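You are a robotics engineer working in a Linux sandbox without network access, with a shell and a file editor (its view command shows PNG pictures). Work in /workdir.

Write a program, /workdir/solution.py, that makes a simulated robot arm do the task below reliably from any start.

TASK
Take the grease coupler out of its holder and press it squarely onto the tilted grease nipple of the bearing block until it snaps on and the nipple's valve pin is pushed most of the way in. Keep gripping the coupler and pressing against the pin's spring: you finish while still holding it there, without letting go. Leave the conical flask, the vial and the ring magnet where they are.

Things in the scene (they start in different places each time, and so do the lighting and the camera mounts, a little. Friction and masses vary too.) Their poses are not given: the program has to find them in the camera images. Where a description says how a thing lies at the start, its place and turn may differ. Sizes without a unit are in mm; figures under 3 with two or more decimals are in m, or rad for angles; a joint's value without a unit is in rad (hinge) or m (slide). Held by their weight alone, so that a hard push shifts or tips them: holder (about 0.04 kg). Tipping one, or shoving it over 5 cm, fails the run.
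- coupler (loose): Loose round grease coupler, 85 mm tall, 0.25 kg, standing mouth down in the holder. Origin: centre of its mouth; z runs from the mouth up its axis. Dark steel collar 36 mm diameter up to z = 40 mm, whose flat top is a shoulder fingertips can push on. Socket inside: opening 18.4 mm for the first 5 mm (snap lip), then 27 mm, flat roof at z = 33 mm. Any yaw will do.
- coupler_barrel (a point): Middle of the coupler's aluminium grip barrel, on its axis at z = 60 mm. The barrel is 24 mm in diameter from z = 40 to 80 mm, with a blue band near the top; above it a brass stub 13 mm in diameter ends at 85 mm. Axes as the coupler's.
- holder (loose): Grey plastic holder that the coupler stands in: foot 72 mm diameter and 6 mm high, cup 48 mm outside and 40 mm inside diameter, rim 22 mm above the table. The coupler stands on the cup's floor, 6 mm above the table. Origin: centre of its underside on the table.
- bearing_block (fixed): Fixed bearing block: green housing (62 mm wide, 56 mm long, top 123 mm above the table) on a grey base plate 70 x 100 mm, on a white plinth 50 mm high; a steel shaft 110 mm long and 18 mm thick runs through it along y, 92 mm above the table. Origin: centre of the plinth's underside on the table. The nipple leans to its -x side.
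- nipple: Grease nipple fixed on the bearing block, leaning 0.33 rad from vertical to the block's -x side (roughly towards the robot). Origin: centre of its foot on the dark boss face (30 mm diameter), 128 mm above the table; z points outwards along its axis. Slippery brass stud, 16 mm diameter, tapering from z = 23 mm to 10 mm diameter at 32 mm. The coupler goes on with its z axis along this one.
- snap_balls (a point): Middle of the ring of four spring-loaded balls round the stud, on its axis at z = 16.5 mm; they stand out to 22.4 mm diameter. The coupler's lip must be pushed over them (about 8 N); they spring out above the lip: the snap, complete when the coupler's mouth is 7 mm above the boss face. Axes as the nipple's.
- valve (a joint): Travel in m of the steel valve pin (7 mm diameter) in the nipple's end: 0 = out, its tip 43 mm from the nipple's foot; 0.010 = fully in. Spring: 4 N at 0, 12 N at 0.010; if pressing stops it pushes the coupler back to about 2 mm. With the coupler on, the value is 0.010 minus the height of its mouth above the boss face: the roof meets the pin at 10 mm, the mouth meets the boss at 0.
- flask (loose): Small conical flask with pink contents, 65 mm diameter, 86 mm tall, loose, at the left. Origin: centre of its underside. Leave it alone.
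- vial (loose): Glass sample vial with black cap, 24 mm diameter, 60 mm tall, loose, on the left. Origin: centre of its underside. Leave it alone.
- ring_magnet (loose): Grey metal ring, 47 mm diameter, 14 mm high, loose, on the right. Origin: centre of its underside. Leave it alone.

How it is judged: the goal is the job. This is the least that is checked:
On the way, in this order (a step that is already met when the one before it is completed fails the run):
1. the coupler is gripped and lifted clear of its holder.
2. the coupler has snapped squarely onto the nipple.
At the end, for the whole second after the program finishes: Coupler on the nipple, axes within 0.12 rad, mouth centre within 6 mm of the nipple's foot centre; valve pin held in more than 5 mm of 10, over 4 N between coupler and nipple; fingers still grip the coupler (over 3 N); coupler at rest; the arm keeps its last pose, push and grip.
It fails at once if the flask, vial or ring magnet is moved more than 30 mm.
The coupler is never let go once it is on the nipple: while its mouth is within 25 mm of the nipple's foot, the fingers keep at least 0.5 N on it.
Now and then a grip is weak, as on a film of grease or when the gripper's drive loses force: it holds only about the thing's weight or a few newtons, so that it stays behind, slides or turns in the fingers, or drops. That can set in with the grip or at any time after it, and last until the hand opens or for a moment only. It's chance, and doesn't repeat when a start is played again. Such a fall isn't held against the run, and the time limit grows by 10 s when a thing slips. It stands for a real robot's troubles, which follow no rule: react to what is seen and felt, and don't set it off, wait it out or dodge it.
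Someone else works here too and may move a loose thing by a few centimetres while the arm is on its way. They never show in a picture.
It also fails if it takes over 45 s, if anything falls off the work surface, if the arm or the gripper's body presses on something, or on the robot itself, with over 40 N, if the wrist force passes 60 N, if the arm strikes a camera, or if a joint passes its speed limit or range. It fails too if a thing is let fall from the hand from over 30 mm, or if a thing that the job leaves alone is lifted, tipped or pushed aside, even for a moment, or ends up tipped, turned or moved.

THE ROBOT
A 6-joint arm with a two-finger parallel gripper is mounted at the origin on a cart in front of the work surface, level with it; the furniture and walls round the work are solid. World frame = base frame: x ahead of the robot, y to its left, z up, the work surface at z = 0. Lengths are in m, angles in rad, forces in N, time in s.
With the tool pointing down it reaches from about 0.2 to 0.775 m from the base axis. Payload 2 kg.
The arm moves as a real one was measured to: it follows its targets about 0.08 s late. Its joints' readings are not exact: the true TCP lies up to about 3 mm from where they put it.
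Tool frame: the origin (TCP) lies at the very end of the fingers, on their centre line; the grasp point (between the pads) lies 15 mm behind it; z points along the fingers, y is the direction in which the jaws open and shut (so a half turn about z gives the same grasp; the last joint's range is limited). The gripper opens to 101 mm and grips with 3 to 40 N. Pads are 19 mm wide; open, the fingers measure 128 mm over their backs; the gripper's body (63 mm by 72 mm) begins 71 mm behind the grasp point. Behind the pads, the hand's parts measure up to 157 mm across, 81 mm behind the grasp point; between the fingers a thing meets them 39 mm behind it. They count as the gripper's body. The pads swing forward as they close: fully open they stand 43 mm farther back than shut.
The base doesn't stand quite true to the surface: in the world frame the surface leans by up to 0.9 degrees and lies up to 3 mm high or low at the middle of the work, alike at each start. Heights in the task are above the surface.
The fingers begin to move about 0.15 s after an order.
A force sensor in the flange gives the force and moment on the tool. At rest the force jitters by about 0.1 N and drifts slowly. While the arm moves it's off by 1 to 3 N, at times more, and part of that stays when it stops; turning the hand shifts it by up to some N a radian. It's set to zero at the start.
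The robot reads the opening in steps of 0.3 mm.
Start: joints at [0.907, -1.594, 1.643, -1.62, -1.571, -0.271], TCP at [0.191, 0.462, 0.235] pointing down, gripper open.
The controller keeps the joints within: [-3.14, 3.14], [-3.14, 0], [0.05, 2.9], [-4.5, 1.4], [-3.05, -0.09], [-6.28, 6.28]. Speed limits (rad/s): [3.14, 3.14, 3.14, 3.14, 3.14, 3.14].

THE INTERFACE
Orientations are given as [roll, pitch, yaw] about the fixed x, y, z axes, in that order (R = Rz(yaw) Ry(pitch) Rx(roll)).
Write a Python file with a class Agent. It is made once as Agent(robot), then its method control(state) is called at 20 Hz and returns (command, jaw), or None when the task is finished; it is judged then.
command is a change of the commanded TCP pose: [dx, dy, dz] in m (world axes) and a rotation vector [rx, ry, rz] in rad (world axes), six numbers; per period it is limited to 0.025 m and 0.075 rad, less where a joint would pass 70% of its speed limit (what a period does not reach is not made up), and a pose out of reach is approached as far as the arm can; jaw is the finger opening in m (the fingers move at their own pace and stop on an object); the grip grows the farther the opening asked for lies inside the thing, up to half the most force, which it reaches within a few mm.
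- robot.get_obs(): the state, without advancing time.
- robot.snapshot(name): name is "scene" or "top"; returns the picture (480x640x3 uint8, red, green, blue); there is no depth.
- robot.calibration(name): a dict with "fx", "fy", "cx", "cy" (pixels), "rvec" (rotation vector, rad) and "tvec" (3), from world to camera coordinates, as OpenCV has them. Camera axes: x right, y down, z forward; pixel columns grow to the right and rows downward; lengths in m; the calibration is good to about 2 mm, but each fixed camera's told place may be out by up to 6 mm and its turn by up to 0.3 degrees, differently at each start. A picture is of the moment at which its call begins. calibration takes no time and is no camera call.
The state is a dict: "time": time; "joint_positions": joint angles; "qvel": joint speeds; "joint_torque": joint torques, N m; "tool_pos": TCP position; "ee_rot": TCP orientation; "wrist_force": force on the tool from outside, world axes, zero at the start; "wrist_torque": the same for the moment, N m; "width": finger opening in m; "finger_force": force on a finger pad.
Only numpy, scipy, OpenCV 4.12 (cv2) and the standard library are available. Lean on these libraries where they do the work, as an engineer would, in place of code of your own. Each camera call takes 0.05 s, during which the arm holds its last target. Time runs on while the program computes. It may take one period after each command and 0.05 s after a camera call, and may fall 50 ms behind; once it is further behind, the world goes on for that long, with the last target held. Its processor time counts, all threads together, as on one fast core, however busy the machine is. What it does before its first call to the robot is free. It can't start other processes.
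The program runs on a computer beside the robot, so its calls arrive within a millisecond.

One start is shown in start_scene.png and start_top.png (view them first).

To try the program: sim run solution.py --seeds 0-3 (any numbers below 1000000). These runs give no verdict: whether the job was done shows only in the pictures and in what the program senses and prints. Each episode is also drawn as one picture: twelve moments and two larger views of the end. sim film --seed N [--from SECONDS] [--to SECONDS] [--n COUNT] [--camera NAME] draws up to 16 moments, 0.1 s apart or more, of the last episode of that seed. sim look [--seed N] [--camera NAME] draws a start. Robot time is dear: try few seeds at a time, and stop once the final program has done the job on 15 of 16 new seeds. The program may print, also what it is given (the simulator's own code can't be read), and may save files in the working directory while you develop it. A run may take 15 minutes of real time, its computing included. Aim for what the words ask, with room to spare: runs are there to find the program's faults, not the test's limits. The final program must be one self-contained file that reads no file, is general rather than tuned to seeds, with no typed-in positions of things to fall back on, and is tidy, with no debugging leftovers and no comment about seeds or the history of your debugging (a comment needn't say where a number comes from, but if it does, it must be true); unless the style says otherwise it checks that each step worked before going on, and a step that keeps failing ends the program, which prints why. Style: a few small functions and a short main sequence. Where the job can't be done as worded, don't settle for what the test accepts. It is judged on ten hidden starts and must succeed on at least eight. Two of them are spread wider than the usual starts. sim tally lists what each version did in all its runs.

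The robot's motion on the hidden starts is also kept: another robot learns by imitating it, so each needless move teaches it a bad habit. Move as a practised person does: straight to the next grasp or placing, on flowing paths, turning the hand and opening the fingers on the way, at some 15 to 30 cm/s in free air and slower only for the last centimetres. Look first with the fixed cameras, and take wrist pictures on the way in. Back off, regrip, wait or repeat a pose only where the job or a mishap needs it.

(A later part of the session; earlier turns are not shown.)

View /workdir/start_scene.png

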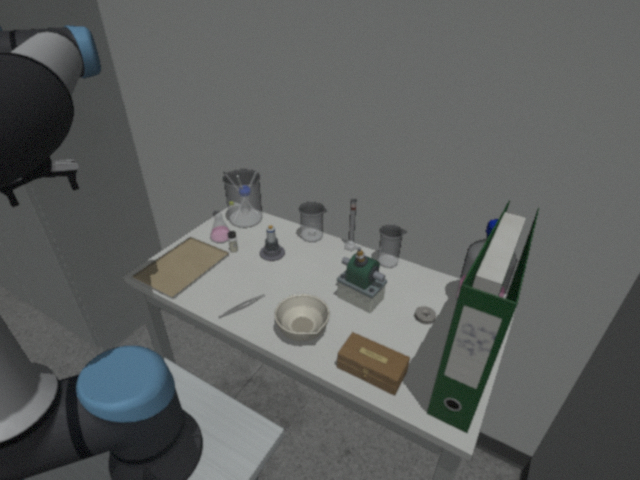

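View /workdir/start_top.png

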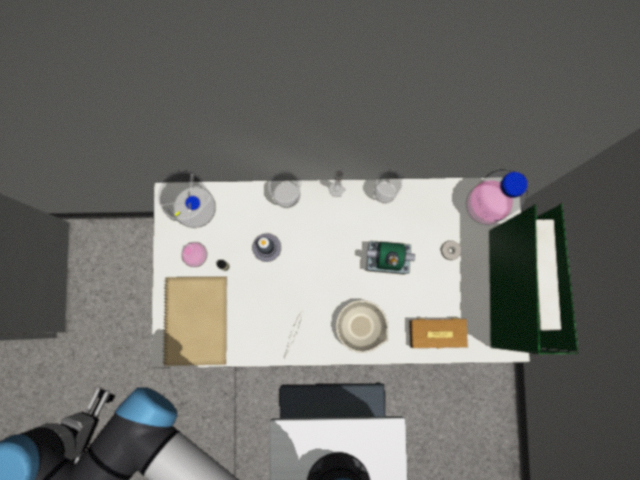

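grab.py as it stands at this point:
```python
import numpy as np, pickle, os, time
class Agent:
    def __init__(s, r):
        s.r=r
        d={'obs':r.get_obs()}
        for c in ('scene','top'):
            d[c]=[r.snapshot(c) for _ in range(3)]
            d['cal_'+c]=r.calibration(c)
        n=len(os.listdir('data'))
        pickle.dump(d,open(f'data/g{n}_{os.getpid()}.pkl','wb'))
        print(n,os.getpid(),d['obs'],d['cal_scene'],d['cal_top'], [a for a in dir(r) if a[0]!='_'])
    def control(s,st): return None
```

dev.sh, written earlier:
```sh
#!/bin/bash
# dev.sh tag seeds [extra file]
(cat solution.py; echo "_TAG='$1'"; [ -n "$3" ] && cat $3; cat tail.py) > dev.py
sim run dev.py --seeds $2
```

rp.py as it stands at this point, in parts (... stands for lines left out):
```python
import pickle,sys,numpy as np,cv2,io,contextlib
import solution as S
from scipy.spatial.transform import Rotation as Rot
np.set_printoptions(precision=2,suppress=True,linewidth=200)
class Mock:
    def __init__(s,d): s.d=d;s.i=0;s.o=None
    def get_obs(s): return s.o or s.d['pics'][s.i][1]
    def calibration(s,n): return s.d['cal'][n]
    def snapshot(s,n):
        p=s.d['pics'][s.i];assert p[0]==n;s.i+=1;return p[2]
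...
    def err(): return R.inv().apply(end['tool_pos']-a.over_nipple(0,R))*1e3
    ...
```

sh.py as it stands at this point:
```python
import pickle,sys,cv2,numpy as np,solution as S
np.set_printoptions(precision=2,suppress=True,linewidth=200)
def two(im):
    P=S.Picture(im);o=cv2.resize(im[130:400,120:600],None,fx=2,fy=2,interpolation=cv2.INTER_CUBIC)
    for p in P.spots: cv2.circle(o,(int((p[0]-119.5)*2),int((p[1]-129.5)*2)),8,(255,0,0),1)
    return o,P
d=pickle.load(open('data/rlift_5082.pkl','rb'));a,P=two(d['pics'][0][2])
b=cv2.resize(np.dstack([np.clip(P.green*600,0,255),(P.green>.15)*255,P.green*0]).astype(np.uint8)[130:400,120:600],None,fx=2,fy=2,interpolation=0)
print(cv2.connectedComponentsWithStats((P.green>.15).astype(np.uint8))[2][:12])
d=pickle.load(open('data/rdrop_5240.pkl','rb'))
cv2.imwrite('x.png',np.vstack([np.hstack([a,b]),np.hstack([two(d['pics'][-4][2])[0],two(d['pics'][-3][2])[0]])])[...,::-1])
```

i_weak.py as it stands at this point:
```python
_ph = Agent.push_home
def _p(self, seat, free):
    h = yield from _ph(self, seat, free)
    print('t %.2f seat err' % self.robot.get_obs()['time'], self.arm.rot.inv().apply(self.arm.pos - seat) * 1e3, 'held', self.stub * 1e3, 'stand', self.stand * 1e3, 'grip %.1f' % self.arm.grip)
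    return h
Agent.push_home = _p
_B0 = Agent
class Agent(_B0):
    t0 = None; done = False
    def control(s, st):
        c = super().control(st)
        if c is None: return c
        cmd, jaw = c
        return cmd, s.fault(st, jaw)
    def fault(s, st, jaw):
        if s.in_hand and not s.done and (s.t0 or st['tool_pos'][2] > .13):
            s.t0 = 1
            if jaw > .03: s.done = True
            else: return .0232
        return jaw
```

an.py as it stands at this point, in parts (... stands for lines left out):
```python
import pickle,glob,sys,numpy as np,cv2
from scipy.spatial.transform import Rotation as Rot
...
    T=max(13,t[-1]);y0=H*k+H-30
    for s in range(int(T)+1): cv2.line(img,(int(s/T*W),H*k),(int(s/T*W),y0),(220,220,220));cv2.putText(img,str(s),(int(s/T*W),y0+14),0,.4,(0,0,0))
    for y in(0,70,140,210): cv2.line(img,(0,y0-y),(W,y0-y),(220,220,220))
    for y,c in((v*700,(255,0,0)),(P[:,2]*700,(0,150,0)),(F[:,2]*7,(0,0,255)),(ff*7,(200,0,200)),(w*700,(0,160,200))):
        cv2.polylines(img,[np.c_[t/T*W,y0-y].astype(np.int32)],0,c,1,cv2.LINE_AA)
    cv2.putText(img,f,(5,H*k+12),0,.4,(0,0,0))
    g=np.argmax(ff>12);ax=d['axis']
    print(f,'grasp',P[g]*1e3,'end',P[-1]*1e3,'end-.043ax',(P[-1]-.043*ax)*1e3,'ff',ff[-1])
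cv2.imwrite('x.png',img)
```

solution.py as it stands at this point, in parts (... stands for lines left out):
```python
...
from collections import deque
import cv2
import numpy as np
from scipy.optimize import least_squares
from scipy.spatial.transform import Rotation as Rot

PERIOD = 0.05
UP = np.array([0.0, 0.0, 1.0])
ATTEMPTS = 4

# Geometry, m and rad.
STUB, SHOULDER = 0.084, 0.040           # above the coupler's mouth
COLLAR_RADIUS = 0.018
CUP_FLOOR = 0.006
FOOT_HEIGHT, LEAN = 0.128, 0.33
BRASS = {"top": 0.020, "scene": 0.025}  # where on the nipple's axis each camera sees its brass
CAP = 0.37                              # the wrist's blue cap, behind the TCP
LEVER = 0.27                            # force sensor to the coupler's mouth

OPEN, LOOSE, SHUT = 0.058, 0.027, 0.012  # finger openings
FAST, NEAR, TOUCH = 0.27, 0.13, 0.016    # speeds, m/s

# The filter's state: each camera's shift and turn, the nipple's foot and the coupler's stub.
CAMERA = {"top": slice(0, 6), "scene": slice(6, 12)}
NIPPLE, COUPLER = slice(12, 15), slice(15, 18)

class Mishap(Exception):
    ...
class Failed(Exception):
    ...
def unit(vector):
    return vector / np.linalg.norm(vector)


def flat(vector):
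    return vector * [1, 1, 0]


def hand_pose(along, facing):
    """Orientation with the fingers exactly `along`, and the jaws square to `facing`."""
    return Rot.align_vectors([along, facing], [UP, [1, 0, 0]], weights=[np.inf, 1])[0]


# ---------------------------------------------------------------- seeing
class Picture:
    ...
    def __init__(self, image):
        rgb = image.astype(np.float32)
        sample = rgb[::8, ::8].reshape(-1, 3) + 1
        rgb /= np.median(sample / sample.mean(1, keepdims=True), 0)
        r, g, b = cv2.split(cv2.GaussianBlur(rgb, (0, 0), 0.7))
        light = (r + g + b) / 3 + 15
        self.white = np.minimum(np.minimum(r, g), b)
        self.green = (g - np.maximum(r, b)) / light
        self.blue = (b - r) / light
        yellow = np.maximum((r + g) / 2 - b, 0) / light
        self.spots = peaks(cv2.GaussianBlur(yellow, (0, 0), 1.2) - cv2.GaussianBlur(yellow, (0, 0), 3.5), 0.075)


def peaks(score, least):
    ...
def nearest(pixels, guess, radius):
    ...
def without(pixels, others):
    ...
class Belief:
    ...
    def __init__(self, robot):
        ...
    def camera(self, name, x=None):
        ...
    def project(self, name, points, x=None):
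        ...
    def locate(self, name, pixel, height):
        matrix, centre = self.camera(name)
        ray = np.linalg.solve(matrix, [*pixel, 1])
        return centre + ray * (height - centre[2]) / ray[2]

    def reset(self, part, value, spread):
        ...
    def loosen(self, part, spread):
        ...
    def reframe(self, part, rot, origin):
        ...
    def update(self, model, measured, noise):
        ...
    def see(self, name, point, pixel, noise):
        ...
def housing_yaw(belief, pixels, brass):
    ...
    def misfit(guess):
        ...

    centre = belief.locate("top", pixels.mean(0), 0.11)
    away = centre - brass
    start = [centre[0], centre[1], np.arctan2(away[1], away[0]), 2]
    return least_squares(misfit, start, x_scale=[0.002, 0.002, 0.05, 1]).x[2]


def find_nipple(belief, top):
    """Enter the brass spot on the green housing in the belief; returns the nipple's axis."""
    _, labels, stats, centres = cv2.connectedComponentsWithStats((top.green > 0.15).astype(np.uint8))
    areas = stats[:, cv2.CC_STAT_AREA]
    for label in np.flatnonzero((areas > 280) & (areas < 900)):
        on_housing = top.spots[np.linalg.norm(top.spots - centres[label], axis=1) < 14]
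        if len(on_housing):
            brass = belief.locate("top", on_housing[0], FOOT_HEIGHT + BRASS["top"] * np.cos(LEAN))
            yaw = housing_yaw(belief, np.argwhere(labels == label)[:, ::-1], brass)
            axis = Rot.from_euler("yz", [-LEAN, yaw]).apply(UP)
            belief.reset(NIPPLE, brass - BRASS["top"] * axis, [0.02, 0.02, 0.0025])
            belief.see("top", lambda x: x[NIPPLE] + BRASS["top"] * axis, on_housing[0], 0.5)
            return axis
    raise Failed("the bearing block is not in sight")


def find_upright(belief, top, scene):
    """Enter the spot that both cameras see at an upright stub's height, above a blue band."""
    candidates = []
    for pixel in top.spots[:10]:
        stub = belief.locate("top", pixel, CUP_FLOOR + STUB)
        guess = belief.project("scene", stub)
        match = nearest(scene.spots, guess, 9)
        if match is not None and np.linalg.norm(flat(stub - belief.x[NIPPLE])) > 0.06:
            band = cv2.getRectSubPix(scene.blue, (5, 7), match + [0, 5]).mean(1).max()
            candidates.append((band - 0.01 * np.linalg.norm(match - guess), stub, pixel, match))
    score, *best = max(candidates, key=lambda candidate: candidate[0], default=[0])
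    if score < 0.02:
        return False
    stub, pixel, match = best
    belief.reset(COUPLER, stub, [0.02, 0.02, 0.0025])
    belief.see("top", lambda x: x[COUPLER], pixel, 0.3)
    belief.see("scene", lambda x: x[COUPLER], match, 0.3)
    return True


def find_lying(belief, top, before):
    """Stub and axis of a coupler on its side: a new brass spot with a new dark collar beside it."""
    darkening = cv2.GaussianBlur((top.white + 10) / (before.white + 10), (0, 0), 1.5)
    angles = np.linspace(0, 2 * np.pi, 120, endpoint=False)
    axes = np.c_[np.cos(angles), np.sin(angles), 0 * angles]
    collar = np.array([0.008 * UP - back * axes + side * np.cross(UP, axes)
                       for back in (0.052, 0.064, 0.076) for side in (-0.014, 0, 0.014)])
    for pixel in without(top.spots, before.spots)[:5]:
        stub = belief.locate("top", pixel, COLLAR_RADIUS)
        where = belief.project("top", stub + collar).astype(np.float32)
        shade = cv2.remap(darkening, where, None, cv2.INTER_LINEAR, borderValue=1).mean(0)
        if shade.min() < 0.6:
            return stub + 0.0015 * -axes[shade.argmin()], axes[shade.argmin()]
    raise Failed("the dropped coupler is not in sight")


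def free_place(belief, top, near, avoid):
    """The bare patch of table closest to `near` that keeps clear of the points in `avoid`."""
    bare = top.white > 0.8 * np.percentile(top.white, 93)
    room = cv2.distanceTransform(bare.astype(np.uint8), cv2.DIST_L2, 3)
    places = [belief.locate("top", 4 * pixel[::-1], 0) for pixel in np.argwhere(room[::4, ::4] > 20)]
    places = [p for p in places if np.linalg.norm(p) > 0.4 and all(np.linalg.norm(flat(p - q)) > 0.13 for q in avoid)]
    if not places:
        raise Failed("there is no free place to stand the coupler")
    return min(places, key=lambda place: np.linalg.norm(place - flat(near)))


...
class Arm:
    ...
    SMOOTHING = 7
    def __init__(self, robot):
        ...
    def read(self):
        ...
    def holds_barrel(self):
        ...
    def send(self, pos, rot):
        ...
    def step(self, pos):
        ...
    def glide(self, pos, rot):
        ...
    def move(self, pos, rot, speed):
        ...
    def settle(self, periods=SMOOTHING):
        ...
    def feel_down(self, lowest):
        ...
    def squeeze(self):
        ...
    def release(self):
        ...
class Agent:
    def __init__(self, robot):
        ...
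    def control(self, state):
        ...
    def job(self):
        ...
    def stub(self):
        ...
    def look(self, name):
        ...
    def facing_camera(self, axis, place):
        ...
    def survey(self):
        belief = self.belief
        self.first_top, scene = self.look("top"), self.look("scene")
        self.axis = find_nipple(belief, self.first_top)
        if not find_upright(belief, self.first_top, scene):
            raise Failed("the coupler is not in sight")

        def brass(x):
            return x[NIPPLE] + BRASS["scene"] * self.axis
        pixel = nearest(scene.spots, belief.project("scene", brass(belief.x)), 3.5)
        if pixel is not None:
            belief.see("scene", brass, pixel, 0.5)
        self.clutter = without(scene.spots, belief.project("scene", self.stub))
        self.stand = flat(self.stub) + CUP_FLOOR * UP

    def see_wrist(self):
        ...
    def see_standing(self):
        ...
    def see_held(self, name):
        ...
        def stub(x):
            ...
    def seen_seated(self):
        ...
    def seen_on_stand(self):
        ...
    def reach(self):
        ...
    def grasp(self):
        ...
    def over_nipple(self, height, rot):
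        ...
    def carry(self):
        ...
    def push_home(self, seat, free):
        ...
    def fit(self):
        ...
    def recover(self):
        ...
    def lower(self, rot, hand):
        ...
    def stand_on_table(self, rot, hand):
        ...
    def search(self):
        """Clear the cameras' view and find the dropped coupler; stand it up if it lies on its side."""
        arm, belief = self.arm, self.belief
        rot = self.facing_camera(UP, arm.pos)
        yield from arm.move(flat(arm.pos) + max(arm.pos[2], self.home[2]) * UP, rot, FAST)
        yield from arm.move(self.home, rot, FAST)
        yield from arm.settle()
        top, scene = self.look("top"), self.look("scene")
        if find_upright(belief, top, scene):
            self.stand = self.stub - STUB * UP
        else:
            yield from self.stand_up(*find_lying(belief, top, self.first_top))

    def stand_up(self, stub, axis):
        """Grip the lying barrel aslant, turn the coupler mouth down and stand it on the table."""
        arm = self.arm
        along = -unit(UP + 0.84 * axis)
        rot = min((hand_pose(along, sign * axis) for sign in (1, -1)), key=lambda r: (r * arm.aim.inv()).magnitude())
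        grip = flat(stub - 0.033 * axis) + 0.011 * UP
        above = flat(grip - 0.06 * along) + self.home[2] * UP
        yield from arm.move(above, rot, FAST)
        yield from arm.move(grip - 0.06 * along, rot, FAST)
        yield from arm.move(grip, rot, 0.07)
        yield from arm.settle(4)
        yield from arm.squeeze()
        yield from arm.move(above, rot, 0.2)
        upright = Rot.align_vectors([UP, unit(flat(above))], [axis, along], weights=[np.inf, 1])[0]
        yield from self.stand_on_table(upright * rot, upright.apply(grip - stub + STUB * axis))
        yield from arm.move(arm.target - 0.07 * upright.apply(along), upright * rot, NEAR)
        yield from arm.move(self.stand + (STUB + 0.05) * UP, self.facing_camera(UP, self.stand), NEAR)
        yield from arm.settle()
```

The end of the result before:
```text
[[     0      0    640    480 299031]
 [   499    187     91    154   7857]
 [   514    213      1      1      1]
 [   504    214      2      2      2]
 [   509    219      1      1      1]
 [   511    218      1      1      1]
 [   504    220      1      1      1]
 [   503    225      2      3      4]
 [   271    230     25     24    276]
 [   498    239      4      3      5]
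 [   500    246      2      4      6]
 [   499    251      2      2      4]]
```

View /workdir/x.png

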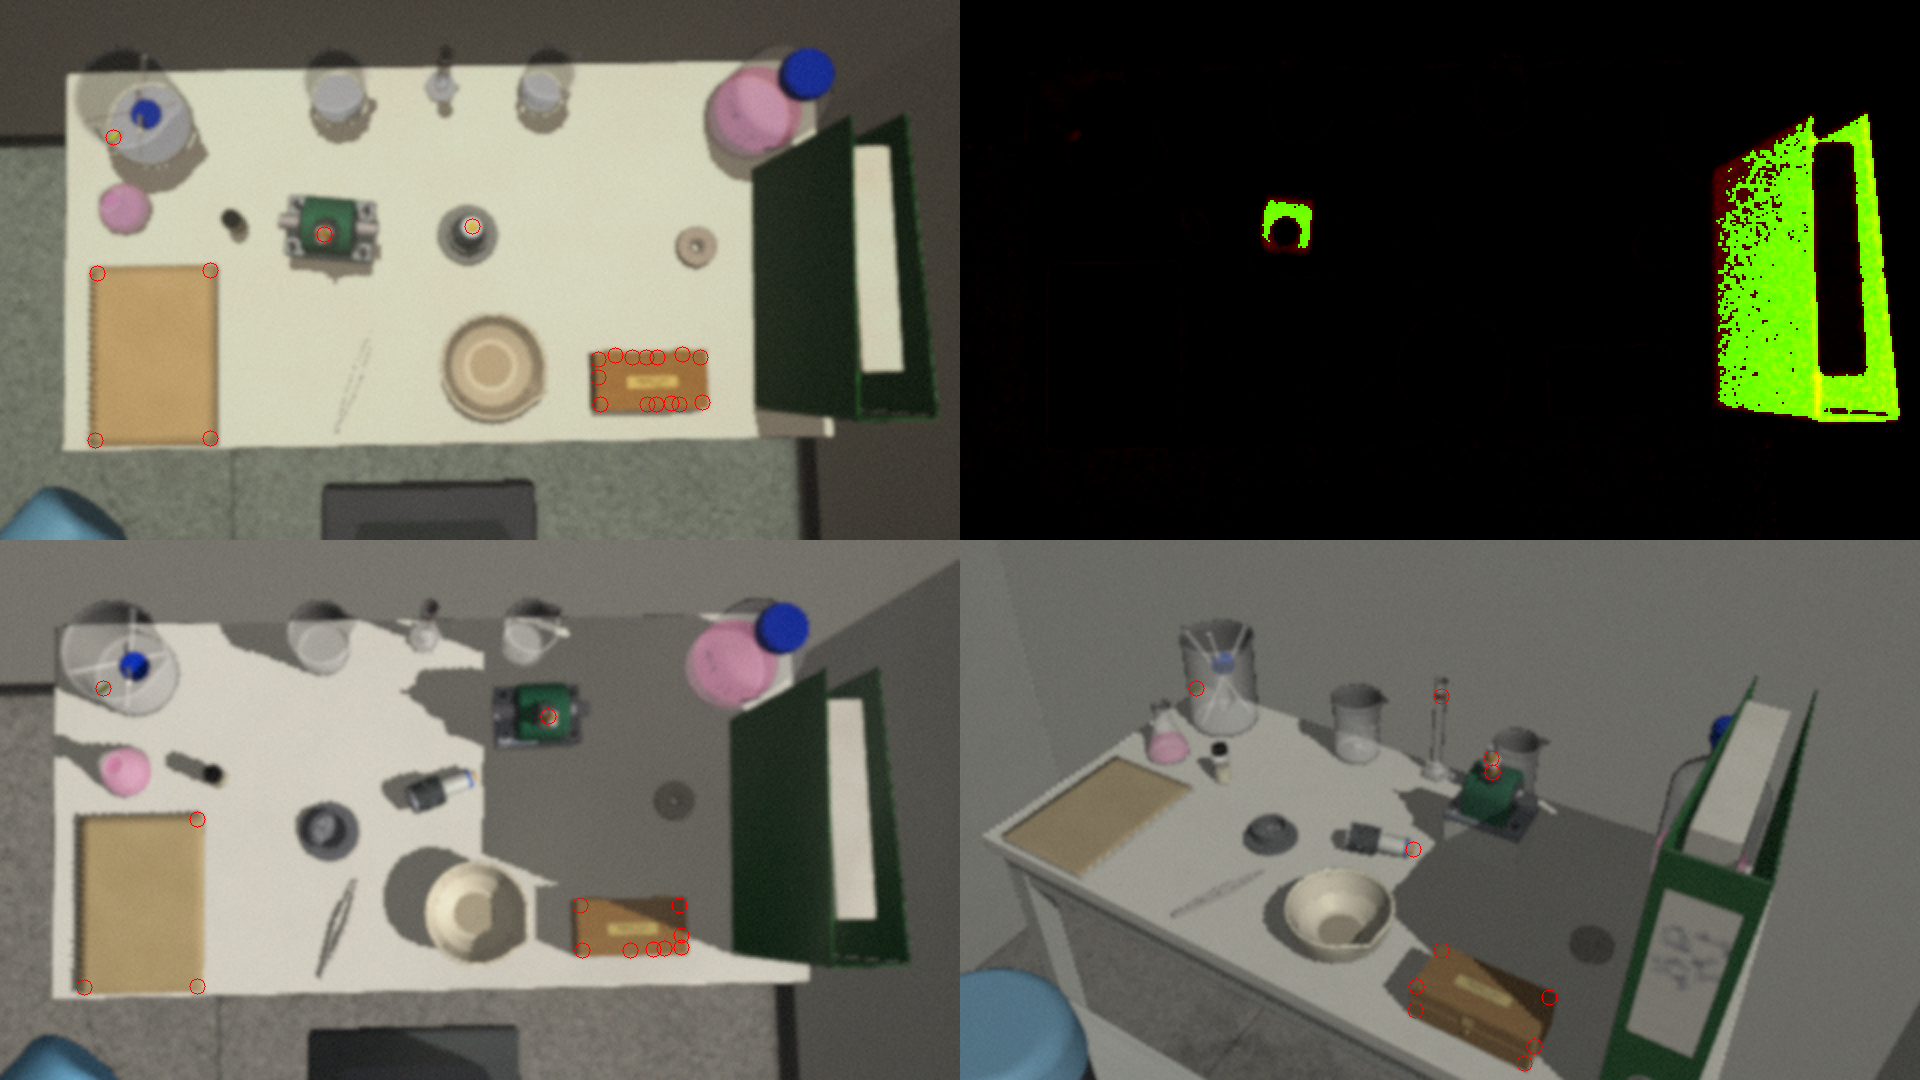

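```bash
cd /workdir; cat > grab.py <<'E'
import pickle
class Agent:
    def __init__(s, r):
        o=r.get_obs(); cal={c:r.calibration(c) for c in ('top','scene')}
        pickle.dump(dict(cal=cal,pics=[(c,o,r.snapshot(c)) for c in ('top','scene')]),open('data/rg_%d_%d.pkl'%tuple(round(1e4*x) for x in cal['top']['tvec'][1:]),'wb'))
    def control(s,st): return None
E
sim run grab.py --seeds 100-123 | tail -1
python3 - <<'E'
s=open('solution.py').read()
def rep(a,b):
    global s
    assert s.count(a)>=1,a
    s=s.replace(a,b)
rep("LEVER = 0.27                            # force sensor to the coupler's mouth\n","LEVER = 0.27                            # force sensor to the coupler's mouth\nSLOPE = np.array([0, -0.0127, 0])       # the surface's lean against the base, measured by touch\n")
rep('''def hand_pose(''','''def on_surface(point, height=0.0):
    return flat(point) + (SLOPE @ point + height) * UP


def hand_pose(''')
rep('''        matrix, centre = self.camera(name)
        ray = np.linalg.solve(matrix, [*pixel, 1])
        return centre + ray * (height - centre[2]) / ray[2]
''','''        """The point seen at `pixel` that lies `height` above the surface."""
        matrix, centre = self.camera(name)
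        ray = np.linalg.solve(matrix, [*pixel, 1])
        return centre + ray * (height - centre @ (UP - SLOPE)) / (ray @ (UP - SLOPE))
''')
rep("0.02, 0.02, 0.0025]","0.02, 0.02, 0.0015]")
rep("self.green = (g - np.maximum(r, b)) / light","self.green = (g - 0.75 * r - 0.25 * b) / light")
a=s.index('def find_nipple');b=s.index('def find_upright')
s=s[:a]+'''def find_nipple(belief, top):
    """Enter the brass spot with green all round it in the belief; returns the nipple's axis."""
    def greenness(pixel):
        return np.percentile(cv2.getRectSubPix(top.green, (25, 25), pixel), 60)

    pixel = max(top.spots, key=greenness, default=None)
    if pixel is None or greenness(pixel) < 0.07:
        raise Failed("the bearing block is not in sight")
    patch = cv2.getRectSubPix(top.green, (61, 61), pixel)
    table, green = np.median(patch), np.percentile(patch[15:-15, 15:-15], 85)
    _, labels = cv2.connectedComponents((patch > 0.55 * table + 0.45 * green).astype(np.uint8))
    housing = np.argwhere(labels == np.bincount(labels[15:-15, 15:-15].ravel())[1:].argmax() + 1)
    brass = belief.locate("top", pixel, FOOT_HEIGHT + BRASS["top"] * np.cos(LEAN))
    yaw = housing_yaw(belief, housing[:, ::-1] + pixel - 30, brass)
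    axis = Rot.from_euler("yz", [-LEAN, yaw]).apply(UP)
    belief.reset(NIPPLE, brass - BRASS["top"] * axis, [0.02, 0.02, 0.0015])
    belief.see("top", lambda x: x[NIPPLE] + BRASS["top"] * axis, pixel, 0.5)
    return axis


'''+s[b:]
a=s.index('def find_lying');b=s.index('def free_place')
s=s[:a]+'''def find_lying(belief, top, before):
    """Mouth and axis of a coupler on its side: a new blue band with a new dark collar beside it."""
    darkening = cv2.GaussianBlur(1 - (top.white + 10) / (before.white + 10), (0, 0), 1.5)
    bands = small_blobs(top.blue - before.blue) * np.minimum(top.white / 60, 1)
    angles = np.linspace(0, 2 * np.pi, 120, endpoint=False)
    axes = np.c_[np.cos(angles), np.sin(angles), 0 * angles]
    collar = np.array([(along - BAND) * axes + side * np.cross(UP, axes)
                       for along in (0.007, 0.02, 0.033) for side in (-0.014, 0, 0.014)])
    for pixel in peaks(bands, 0.03)[:10]:
        band = belief.locate("top", pixel, COLLAR_RADIUS + 0.008)
        where = belief.project("top", band + collar).astype(np.float32)
        dark = cv2.remap(darkening, where, None, cv2.INTER_LINEAR).mean(0)
        if dark.max() > 0.4:
            axis = axes[dark.argmax()]
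            return on_surface(band - BAND * axis, COLLAR_RADIUS), axis
    raise Failed("the dropped coupler is not in sight")


'''+s[b:]
rep("STUB, SHOULDER = 0.084, 0.040           # above the coupler's mouth","STUB, BAND, SHOULDER = 0.084, 0.075, 0.040  # above the coupler's mouth")
rep('''peaks(cv2.GaussianBlur(yellow, (0, 0), 1.2) - cv2.GaussianBlur(yellow, (0, 0), 3.5), 0.075)
''','''peaks(small_blobs(yellow), 0.075)


def small_blobs(colour):
    return cv2.GaussianBlur(colour, (0, 0), 1.2) - cv2.GaussianBlur(colour, (0, 0), 3.5)
''')
rep("def stand_up(self, stub, axis)","def stand_up(self, mouth, axis)")
rep("grip = flat(stub - 0.033 * axis) + 0.011 * UP","grip = mouth + 0.051 * axis - 0.007 * UP")
rep("upright.apply(grip - stub + STUB * axis)","upright.apply(grip - mouth)")
rep("self.stand = flat(self.stub) + CUP_FLOOR * UP","self.stand = self.stub - STUB * UP")
open('solution.py','w').write(s)
E
cat > chk3.py <<'E'
import pickle,glob,numpy as np,cv2
import solution as S
from scipy.spatial.transform import Rotation as Rot
np.set_printoptions(precision=2,suppress=True,linewidth=200)
exec(open('rp.py').read().split('C=[]')[0].split('np.set_printoptions')[1].split('\n',1)[1])
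T=[];seen=set()
for f in sorted(glob.glob('data/r*_*')):
    d=pickle.load(open(f,'rb'));k=tuple(d['cal']['top']['tvec'])
    if k in seen: continue
    seen.add(k);m=Mock(d);a=S.Agent(m)
    try:a.survey()
    except S.Failed as e: print(f,e);continue
    b=a.belief;top=a.first_top;sc=S.Picture(d['pics'][1][2]);N=b.x[S.NIPPLE];yaw=np.arctan2(-a.axis[1],-a.axis[0])
    gs=sorted([np.percentile(cv2.getRectSubPix(top.green,(25,25),p),60) for p in top.spots])[::-1][:2]
    q=b.project('scene',a.stub);band=cv2.getRectSubPix(sc.blue,(5,7),q+[0,5]).mean(1).max()
    g=b.project('scene',N+.025*a.axis);n=S.nearest(sc.spots,g,3.5)
    def stg(im,p):
        rgb=im.astype(np.float32);s=rgb[::8,::8].reshape(-1,3)+1;rgb/=np.median(s/s.mean(1,keepdims=True),0);r,g_,b_=cv2.split(cv2.GaussianBlur(rgb,(0,0),.7))
        return cv2.getRectSubPix(S.small_blobs(np.maximum((r+g_)/2-b_,0)/((r+g_+b_)/3+15)),(3,3),p).max()
    try: fp=S.free_place(b,top,(N+a.stub)/2,[N,a.stand])[:2]
    except S.Failed: fp='NONE'
    print(len(T),f[5:],'yaw %.2f'%yaw,'green',np.array(gs),'band %.2f'%band,'nip',None if n is None else n-g,'str %.2f %.2f %.2f'%(stg(d['pics'][1][2],q),stg(d['pics'][0][2],b.project('top',a.stub)),stg(d['pics'][0][2],b.project('top',N+.02*a.axis))),N[:2],a.stub[:2],'sep %.2f'%np.linalg.norm((N-a.stub)[:2]),fp)
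    c=b.project('top',N);u,v=c.astype(int);cr=cv2.resize(d['pics'][0][2][v-35:v+35,u-35:u+35],None,fx=3,fy=3,interpolation=cv2.INTER_CUBIC)
    R=Rot.from_euler('z',yaw);P=b.project('top',N+R.apply([[.0123+x,y,-.068] for x,y in((-.035,-.05),(.035,-.05),(.035,.05),(-.035,.05))]))
    cv2.polylines(cr,[((P-[u-35,v-35]+.5)*3).round().astype(np.int32)],1,(255,0,0));cv2.putText(cr,str(len(T)),(2,12),0,.4,(255,0,0));T.append(cr)
while len(T)%8:T.append(T[0]*0)
cv2.imwrite('x.png',np.vstack([np.hstack(T[i:i+8]) for i in range(0,len(T),8)])[...,::-1])
d=pickle.load(open('data/rdrop_5240.pkl','rb'));a=S.Agent(Mock(d));a.survey();print(S.find_lying(a.belief,S.Picture(d['pics'][-4][2]),a.first_top))
E
python3 chk3.py
```

View /workdir/x.png

```text
24 run
0 ra_5053.pkl yaw 0.38 green [0.21 0.02] band 0.24 nip [0.04 0.26] str 0.21 0.40 0.31 [ 0.49 -0.2 ] [0.48 0.05] sep 0.25 [ 0.52 -0.07]
1 ra_5199.pkl yaw 0.05 green [0.45 0.  ] band 0.16 nip [-0.13  0.17] str 0.18 0.35 0.27 [ 0.57 -0.2 ] [0.6  0.06] sep 0.26 [ 0.61 -0.07]
2 ra_5233.pkl yaw -0.34 green [0.45 0.18] band 0.23 nip [-0.18 -0.09] str 0.28 0.40 0.27 [0.59 0.19] [ 0.48 -0.19] sep 0.40 [ 0.53 -0.01]
3 ra_5298.pkl yaw -0.19 green [0.53 0.45] band 0.21 nip [0.1  0.09] str 0.21 0.31 0.30 [ 0.47 -0.19] [0.57 0.07] sep 0.28 [ 0.52 -0.06]
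4 ra_5407.pkl yaw -0.42 green [0.5 0. ] band 0.15 nip [-0.27  0.1 ] str 0.24 0.36 0.23 [0.58 0.05] [ 0.56 -0.2 ] sep 0.25 [ 0.61 -0.07]
5 ra_5429.pkl yaw -0.34 green [0.54 0.19] band 0.16 nip [-0.61  0.06] str 0.22 0.35 0.23 [0.57 0.05] [ 0.5  -0.15] sep 0.21 [ 0.46 -0.02]
6 rb_5140.pkl yaw -0.18 green [ 0.34 -0.  ] band 0.19 nip [0.02 0.27] str 0.16 0.32 0.22 [ 0.55 -0.21] [0.6 0.2] sep 0.41 [0.57 0.  ]
7 rb_5165.pkl yaw -1.62 green [0.47 0.44] band 0.13 nip None str 0.15 0.38 0.08 [ 0.42 -0.34] [0.58 0.15] sep 0.52 [ 0.53 -0.04]
8 rb_5188.pkl yaw -0.13 green [0.3 0. ] band 0.16 nip [-0.1   0.18] str 0.21 0.28 0.17 [0.55 0.11] [ 0.55 -0.15] sep 0.27 [ 0.54 -0.01]
9 rb_5225.pkl yaw -0.25 green [0.27 0.01] band 0.22 nip [-0.31  0.02] str 0.24 0.37 0.22 [0.5  0.01] [ 0.61 -0.26] sep 0.29 [ 0.55 -0.12]
10 rb_5261.pkl yaw -0.37 green [0.24 0.21] band 0.21 nip [-0.1  -0.01] str 0.25 0.30 0.21 [0.47 0.09] [ 0.64 -0.23] sep 0.37 [ 0.56 -0.07]
11 rb_5301.pkl yaw -0.27 green [0.48 0.19] band 0.10 nip [0.03 0.32] str 0.17 0.32 0.28 [ 0.46 -0.14] [0.62 0.04] sep 0.24 [ 0.59 -0.08]
12 rb_5327.pkl yaw -2.69 green [0.53 0.53] band 0.16 nip None str 0.20 0.29 0.08 [ 0.37 -0.44] [ 0.52 -0.24] sep 0.25 [ 0.42 -0.16]
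13 rb_5330.pkl yaw 0.21 green [0.5  0.01] band 0.14 nip [0.25 0.24] str 0.22 0.35 0.24 [ 0.57 -0.03] [0.49 0.07] sep 0.13 [0.59 0.16]
14 rb_5410.pkl yaw 0.29 green [0.39 0.01] band 0.19 nip [-0.01  0.31] str 0.16 0.38 0.28 [ 0.49 -0.06] [0.65 0.21] sep 0.32 [0.57 0.07]
15 rb_5416.pkl yaw -0.40 green [0.3  0.01] band 0.29 nip [-0.22  0.17] str 0.28 0.41 0.27 [0.45 0.16] [ 0.46 -0.12] sep 0.28 [0.46 0.02]
16 rc_5180.pkl yaw -0.09 green [0.56 0.53] band 0.21 nip [-0.31  0.38] str 0.20 0.36 0.26 [ 0.59 -0.22] [0.47 0.16] sep 0.40 [ 0.54 -0.02]
17 rdrop_5240.pkl yaw 0.02 green [0.39 0.  ] band 0.26 nip [-0.18  0.25] str 0.21 0.38 0.19 [ 0.58 -0.14] [0.47 0.08] sep 0.25 [0.61 0.06]
18 rg_5118_13710.pkl yaw -0.23 green [0.22 0.  ] band 0.21 nip [0.04 0.14] str 0.26 0.27 0.17 [0.53 0.05] [ 0.55 -0.18] sep 0.23 [ 0.61 -0.06]
19 rg_5129_13575.pkl yaw -0.30 green [ 0.51 -0.  ] band 0.24 nip [-0.08  0.15] str 0.25 0.38 0.27 [0.56 0.14] [ 0.53 -0.17] sep 0.32 [ 0.55 -0.02]
20 rg_5186_13817.pkl yaw 0.11 green [0.33 0.01] band 0.23 nip [-0.06  0.12] str 0.20 0.34 0.29 [ 0.53 -0.22] [ 0.57 -0.03] sep 0.20 [ 0.46 -0.11]
21 rg_5191_13878.pkl yaw 0.10 green [ 0.48 -0.  ] band 0.20 nip [-0.16  0.22] str 0.25 0.34 0.26 [0.49 0.04] [ 0.54 -0.24] sep 0.28 [ 0.51 -0.09]
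22 rg_5200_13829.pkl yaw -0.26 green [0.48 0.22] band 0.23 nip [-0.11  0.44] str 0.21 0.40 0.25 [ 0.49 -0.04] [0.61 0.18] sep 0.25 [0.48 0.09]
23 rg_5211_14040.pkl yaw -0.12 green [0.55 0.48] band 0.27 nip [-0.17  0.14] str 0.20 0.39 0.26 [0.53 0.12] [ 0.52 -0.1 ] sep 0.23 [0.59 0.01]
24 rg_5220_13848.pkl yaw -0.03 green [ 0.51 -0.  ] band 0.13 nip [-0.66 -0.04] str 0.22 0.36 0.24 [0.57 0.2 ] [ 0.53 -0.12] sep 0.33 [0.56 0.04]
25 rg_5235_14062.pkl yaw 0.09 green [0.29 0.  ] band 0.17 nip [-0.42  0.22] str 0.24 0.31 0.22 [0.47 0.04] [ 0.53 -0.18] sep 0.23 [ 0.56 -0.06]
26 rg_5254_13673.pkl yaw -0.13 green [0.5 0. ] band 0.22 nip [-0.19  0.26] str 0.27 0.39 0.27 [0.49 0.06] [ 0.63 -0.22] sep 0.32 [ 0.56 -0.08]
27 rg_5255_13933.pkl yaw -0.17 green [0.21 0.  ] band 0.23 nip [-0.17  0.01] str 0.22 0.31 0.22 [0.46 0.15] [ 0.58 -0.14] sep 0.32 [0.52 0.01]
28 rg_5304_13747.pkl yaw -0.40 green [0.18 0.02] band 0.18 nip [-0.06  0.03] str 0.29 0.28 0.19 [0.48 0.13] [ 0.62 -0.24] sep 0.40 [ 0.55 -0.06]
29 rg_5308_13930.pkl yaw 0.06 green [0.3 0. ] band 0.20 nip [0.03 0.11] str 0.16 0.24 0.16 [0.48 0.16] [ 0.58 -0.04] sep 0.23 [0.46 0.02]
30 rg_5340_13810.pkl yaw -0.31 green [ 0.47 -0.  ] band 0.17 nip [-0.32  0.07] str 0.25 0.33 0.23 [0.51 0.09] [ 0.49 -0.25] sep 0.35 [ 0.51 -0.07]
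31 rg_5347_13724.pkl yaw 0.22 green [0.4 0.3] band 0.13 nip [0.11 0.01] str 0.16 0.26 0.30 [ 0.51 -0.14] [0.5  0.17] sep 0.31 [0.5  0.01]
32 rg_5348_13729.pkl yaw -0.01 green [0.45 0.17] band 0.25 nip [-0.03  0.31] str 0.22 0.37 0.27 [ 0.5  -0.13] [0.52 0.01] sep 0.14 [0.44 0.11]
33 rg_5354_13941.pkl yaw 1.54 green [0.51 0.51] band 0.16 nip None str 0.14 0.36 0.07 [ 0.44 -0.42] [0.56 0.24] sep 0.67 [ 0.47 -0.1 ]
34 rg_5365_13718.pkl yaw 0.19 green [0.5  0.01] band 0.23 nip [-0.08  0.27] str 0.24 0.36 0.25 [0.48 0.  ] [ 0.59 -0.27] sep 0.30 [ 0.54 -0.13]
35 rg_5390_13596.pkl yaw 0.09 green [0.55 0.48] band 0.27 nip [-0.45  0.2 ] str 0.24 0.39 0.23 [0.54 0.15] [ 0.57 -0.09] sep 0.24 [0.4  0.15]
36 rg_5393_13623.pkl yaw 0.32 green [0.38 0.01] band 0.19 nip [-0.39  0.25] str 0.19 0.26 0.16 [0.57 0.23] [ 0.52 -0.01] sep 0.25 [0.49 0.12]
37 rg_5403_13526.pkl yaw -0.04 green [0.45 0.02] band 0.28 nip [0.01 0.09] str 0.17 0.34 0.25 [ 0.51 -0.22] [0.51 0.05] sep 0.27 [0.39 0.11]
38 rg_5408_13901.pkl yaw 0.06 green [0.3  0.01] band 0.15 nip [-0.08  0.02] str 0.17 0.35 0.30 [ 0.45 -0.2 ] [0.58 0.11] sep 0.34 [ 0.52 -0.05]
39 rg_5452_13716.pkl yaw -0.42 green [0.49 0.19] band 0.20 nip [-0.04  0.21] str 0.22 0.37 0.24 [0.52 0.04] [ 0.56 -0.1 ] sep 0.15 [ 0.45 -0.17]
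40 rg_5454_13506.pkl yaw -0.14 green [ 0.54 -0.  ] band 0.18 nip [-0.3   0.23] str 0.17 0.37 0.25 [ 0.51 -0.17] [0.49 0.14] sep 0.31 [ 0.5  -0.01]
41 rg_5454_13765.pkl yaw 0.28 green [ 0.22 -0.  ] band 0.17 nip [0.24 0.16] str 0.21 0.34 0.31 [ 0.51 -0.27] [0.5  0.08] sep 0.35 [ 0.51 -0.1 ]
42 rlift_5082.pkl yaw -0.10 green [0.23 0.02] band 0.21 nip [-0.26  0.19] str 0.22 0.31 0.22 [0.51 0.13] [ 0.52 -0.03] sep 0.16 [0.4  0.05]
43 roff_5338.pkl yaw -0.33 green [0.49 0.14] band 0.19 nip [0.07 0.33] str 0.15 0.32 0.23 [ 0.55 -0.23] [0.6  0.17] sep 0.40 [ 0.57 -0.03]
44 rweak_5292.pkl yaw -0.33 green [0.54 0.  ] band 0.19 nip [-0.06  0.27] str 0.18 0.36 0.27 [ 0.56 -0.04] [0.58 0.11] sep 0.15 [0.46 0.04]
(array([0.5 , 0.01, 0.02]), array([ 0.31, -0.95,  0.  ]))
```

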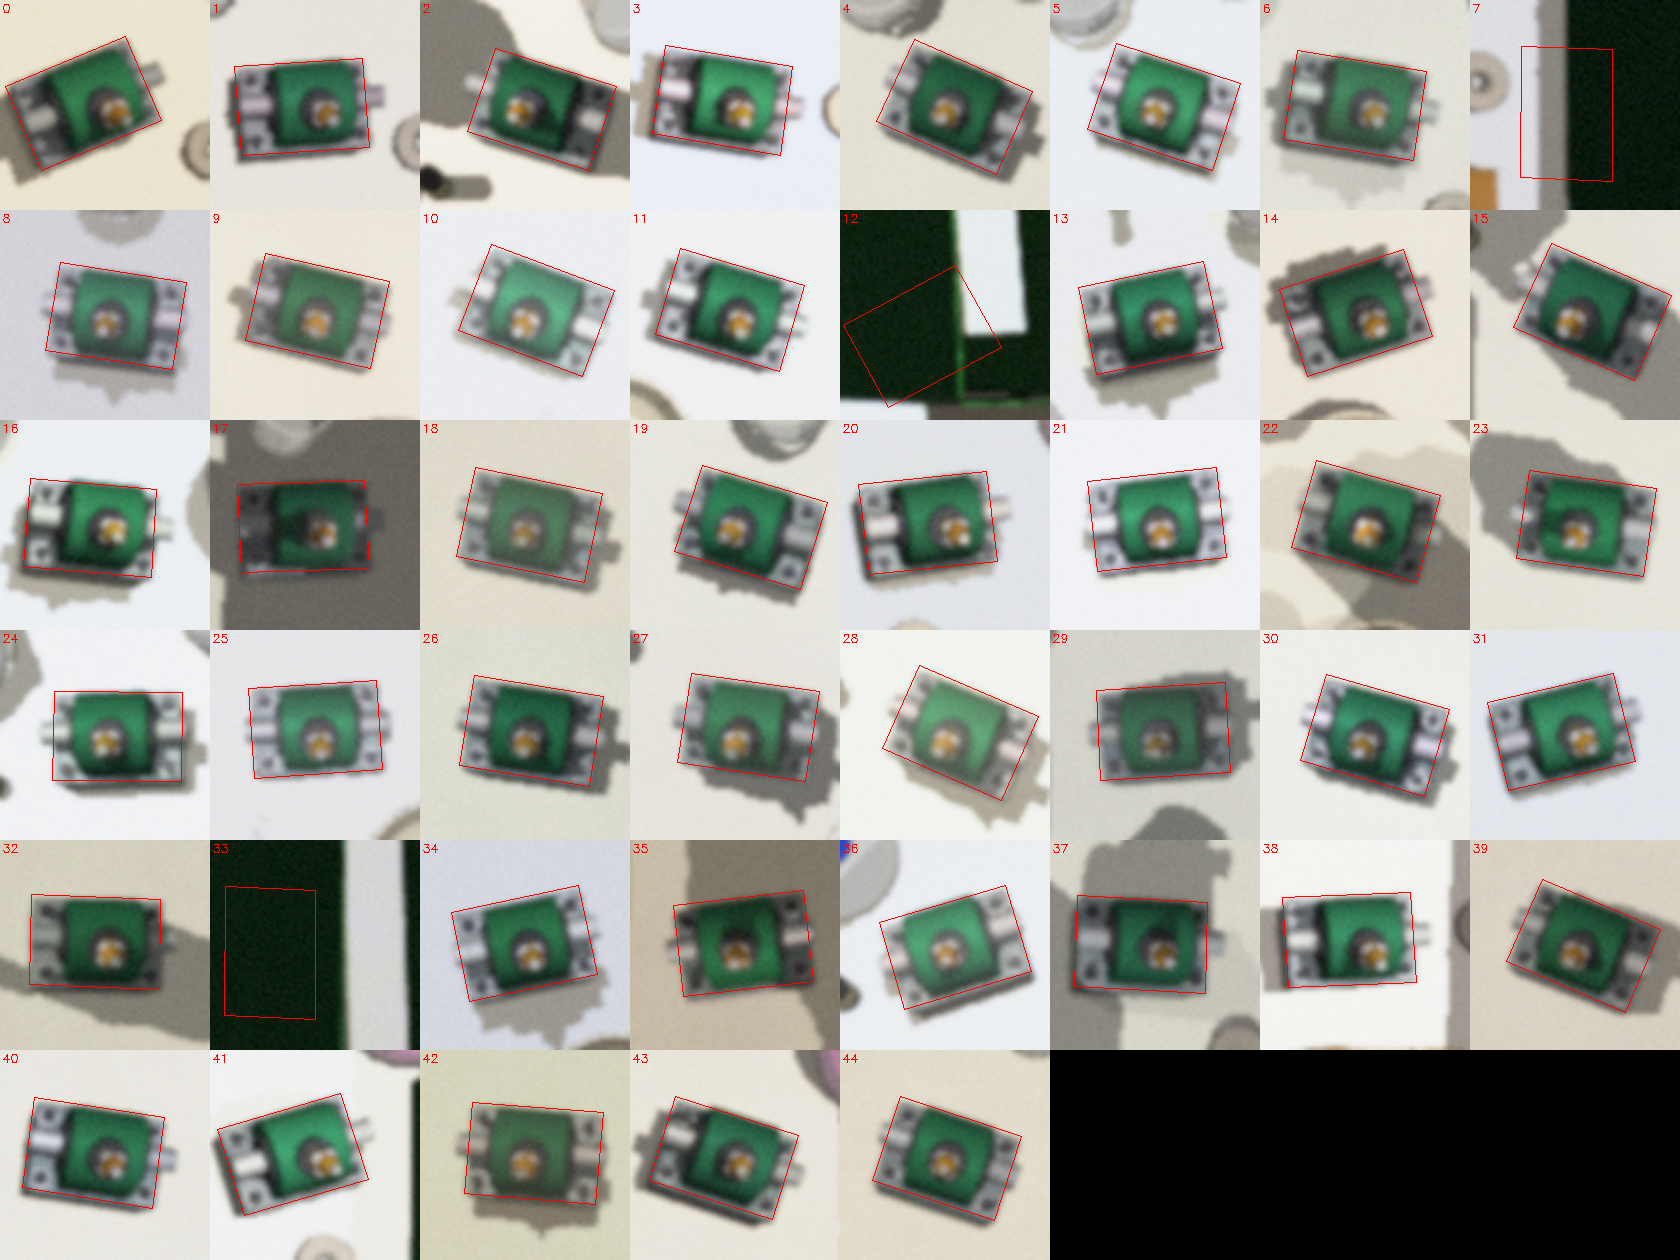

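```bash
cd /workdir; python3 - <<'E'
s=open('solution.py').read()
a=s.index('def find_nipple');b=s.index('    _, labels = cv2.connectedComponents((patch')
s=s[:a]+'''def find_nipple(belief, top):
    """Enter the strongest brass spot on an island of green in the belief; returns its axis."""
    for pixel in top.spots:
        patch = cv2.getRectSubPix(top.green, (61, 61), pixel)
        table = np.median(patch)
        if np.percentile(patch[18:-18, 18:-18], 60) > table + 0.07 and table < 0.12:
            break
    else:
        raise Failed("the bearing block is not in sight")
    green = np.percentile(patch[15:-15, 15:-15], 85)
'''+s[b:]
open('solution.py','w').write(s)
E
sed -i 's/gs=sorted.*/P_=cv2.getRectSubPix(top.green,(61,61),b.project("top",N+.02*a.axis));gs=[np.median(P_),np.percentile(P_[18:-18,18:-18],60)]/' chk3.py
python3 chk3.py | cut -c1-75 | paste - - ; ls -tr data/rg_* | grep -n 5454_13765
sed -i 's/return .0232/return .0238/' i_weak.py; sed -i "s/,'end-.043ax',(P\[-1\]-.043\*ax)\*1e3//" an.py
./dev.sh lift 17 i_lift.py; ./dev.sh weak 18 i_weak.py; ./dev.sh drop 20 i_drop.py; python3 an.py data/rlift* data/rweak* data/roff* data/rdrop*
```

View /workdir/x.png

```text
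0 ra_5053.pkl yaw 0.38 green [0.01 0.2 ] band 0.24 nip [0.04 0.26] str 0.21	1 ra_5199.pkl yaw 0.05 green [0.   0.44] band 0.16 nip [-0.13  0.17] str 0.
2 ra_5233.pkl yaw -0.34 green [0.   0.45] band 0.23 nip [-0.18 -0.09] str 0	3 ra_5298.pkl yaw -0.19 green [0.02 0.53] band 0.21 nip [0.1  0.09] str 0.2
4 ra_5407.pkl yaw -0.42 green [0.   0.49] band 0.15 nip [-0.27  0.1 ] str 0	5 ra_5429.pkl yaw -0.34 green [0.   0.53] band 0.16 nip [-0.61  0.06] str 0
6 rb_5140.pkl yaw -0.18 green [0.   0.33] band 0.19 nip [0.02 0.27] str 0.1	7 rb_5165.pkl yaw -0.22 green [0.   0.43] band 0.14 nip [-0.04  0.25] str 0
8 rb_5188.pkl yaw -0.13 green [0.   0.29] band 0.16 nip [-0.1   0.18] str 0	9 rb_5225.pkl yaw -0.25 green [0.01 0.26] band 0.22 nip [-0.31  0.02] str 0
10 rb_5261.pkl yaw -0.37 green [0.   0.24] band 0.21 nip [-0.1  -0.01] str 	11 rb_5301.pkl yaw -0.27 green [-0.    0.47] band 0.10 nip [0.03 0.32] str 
12 rb_5327.pkl yaw 0.20 green [0.03 0.51] band 0.16 nip [-0.02  0.33] str 0	13 rb_5330.pkl yaw 0.21 green [0.  0.5] band 0.14 nip [0.25 0.24] str 0.22 
14 rb_5410.pkl yaw 0.29 green [0.01 0.38] band 0.19 nip [-0.01  0.31] str 0	15 rb_5416.pkl yaw -0.40 green [0.01 0.28] band 0.29 nip [-0.22  0.17] str 
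16 rc_5180.pkl yaw -0.09 green [-0.    0.55] band 0.21 nip [-0.31  0.38] st	17 rdrop_5240.pkl yaw 0.02 green [-0.    0.39] band 0.26 nip [-0.18  0.25] 
18 rg_5118_13710.pkl yaw -0.23 green [0.   0.22] band 0.21 nip [0.04 0.14] 	19 rg_5129_13575.pkl yaw -0.30 green [-0.    0.51] band 0.24 nip [-0.08  0.
20 rg_5186_13817.pkl yaw 0.11 green [0.01 0.33] band 0.23 nip [-0.06  0.12]	21 rg_5191_13878.pkl yaw 0.10 green [-0.    0.46] band 0.20 nip [-0.16  0.2
22 rg_5200_13829.pkl yaw -0.26 green [0.01 0.48] band 0.23 nip [-0.11  0.44	23 rg_5211_14040.pkl yaw -0.12 green [0.   0.54] band 0.27 nip [-0.17  0.14
24 rg_5220_13848.pkl yaw -0.03 green [-0.    0.49] band 0.13 nip [-0.66 -0.	25 rg_5235_14062.pkl yaw 0.09 green [0.   0.29] band 0.17 nip [-0.42  0.22]
26 rg_5254_13673.pkl yaw -0.13 green [-0.   0.5] band 0.22 nip [-0.19  0.26	27 rg_5255_13933.pkl yaw -0.17 green [0.  0.2] band 0.23 nip [-0.17  0.01] 
28 rg_5304_13747.pkl yaw -0.40 green [0.01 0.18] band 0.18 nip [-0.06  0.03	29 rg_5308_13930.pkl yaw 0.06 green [0.  0.3] band 0.20 nip [0.03 0.11] str
30 rg_5340_13810.pkl yaw -0.31 green [-0.    0.47] band 0.17 nip [-0.32  0.	31 rg_5347_13724.pkl yaw 0.22 green [-0.    0.39] band 0.13 nip [0.11 0.01]
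32 rg_5348_13729.pkl yaw -0.01 green [0.   0.44] band 0.25 nip [-0.03  0.31	33 rg_5354_13941.pkl yaw -0.19 green [0.01 0.51] band 0.16 nip [-0.16  0.16
34 rg_5365_13718.pkl yaw 0.19 green [0.01 0.49] band 0.23 nip [-0.08  0.27]	35 rg_5390_13596.pkl yaw 0.09 green [0.   0.54] band 0.27 nip [-0.45  0.2 ]
36 rg_5393_13623.pkl yaw 0.32 green [0.01 0.38] band 0.19 nip [-0.39  0.25]	37 rg_5403_13526.pkl yaw -0.04 green [0.   0.45] band 0.28 nip [0.01 0.09] 
38 rg_5408_13901.pkl yaw 0.06 green [0.01 0.29] band 0.15 nip [-0.08  0.02]	39 rg_5452_13716.pkl yaw -0.42 green [0.   0.48] band 0.20 nip [-0.04  0.21
40 rg_5454_13506.pkl yaw -0.14 green [-0.    0.54] band 0.18 nip [-0.3   0.	41 rg_5454_13765.pkl yaw 0.28 green [-0.    0.21] band 0.17 nip [0.24 0.16]
42 rlift_5082.pkl yaw -0.10 green [0.02 0.22] band 0.21 nip [-0.26  0.19] s	43 roff_5338.pkl yaw -0.33 green [-0.    0.49] band 0.19 nip [0.07 0.33] st
44 rweak_5292.pkl yaw -0.33 green [0.   0.54] band 0.19 nip [-0.06  0.27] s	(array([0.5 , 0.01, 0.02]), array([ 0.31, -0.95,  0.  ]))
3:data/rg_5454_13765.pkl
seed 17: ran (13.85 s)
  peaks (forces smoothed over 0.04 s; joint_speed as a share of its limit): {'wrist_N': 23.86, 'joint_speed': 0.21}
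  printed:
    Mishap: the grip gave way
    t 12.15 seat err [ 0.44 -0.33 -1.02] held [  0.92   0.04 -44.49] stand [519.44 -36.1    6.22] grip 25.5
    Coupler seated and held against the pin with 11.1 N
    data/rlift_5082.pkl
seed 17 drawn, picture: /workdir/pics/film_57_17.png
1 run
seed 18: ran (18.0 s)
  peaks (forces smoothed over 0.04 s; joint_speed as a share of its limit): {'wrist_N': 22.82, 'joint_speed': 0.2}
  printed:
    Mishap: the grip gave way
    t 16.30 seat err [-1.93 -0.19 -1.08] held [ -0.56  -0.04 -43.91] stand [458.97  51.82  -0.92] grip 24.8
    Coupler seated and held against the pin with 11.1 N
    data/rweak_5292.pkl
seed 18 drawn, picture: /workdir/pics/film_58_18.png
1 run
seed 20: ran (31.85 s)
  peaks (forces smoothed over 0.04 s; joint_speed as a share of its limit): {'wrist_N': 15.41, 'joint_speed': 0.59}
  printed:
    Mishap: the grip gave way
    Mishap: the fingers missed the barrel
    Mishap: the fingers missed the barrel
    Mishap: the fingers missed the barrel
    Stopped: all 4 attempts went wrong
    data/rdrop_5240.pkl
seed 20 drawn, picture: /workdir/pics/film_59_20.png
1 run
data/rlift_5082.pkl grasp [519.91 -36.45  46.26] end [500.41 126.36 164.49] ff 21.42175432862132
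data/rweak_5292.pkl grasp [579.68 108.77  44.47] end [547.61 -39.41 167.09] ff 21.3521570636658
data/roff_5338.pkl grasp [601.66 163.93  43.88] end [ 539.86 -226.81  169.41] ff 23.0530765367439
data/rdrop_5240.pkl grasp [476.52  82.41  44.69] end [468.83 105.42   9.09] ff 0.10641929016856011
```

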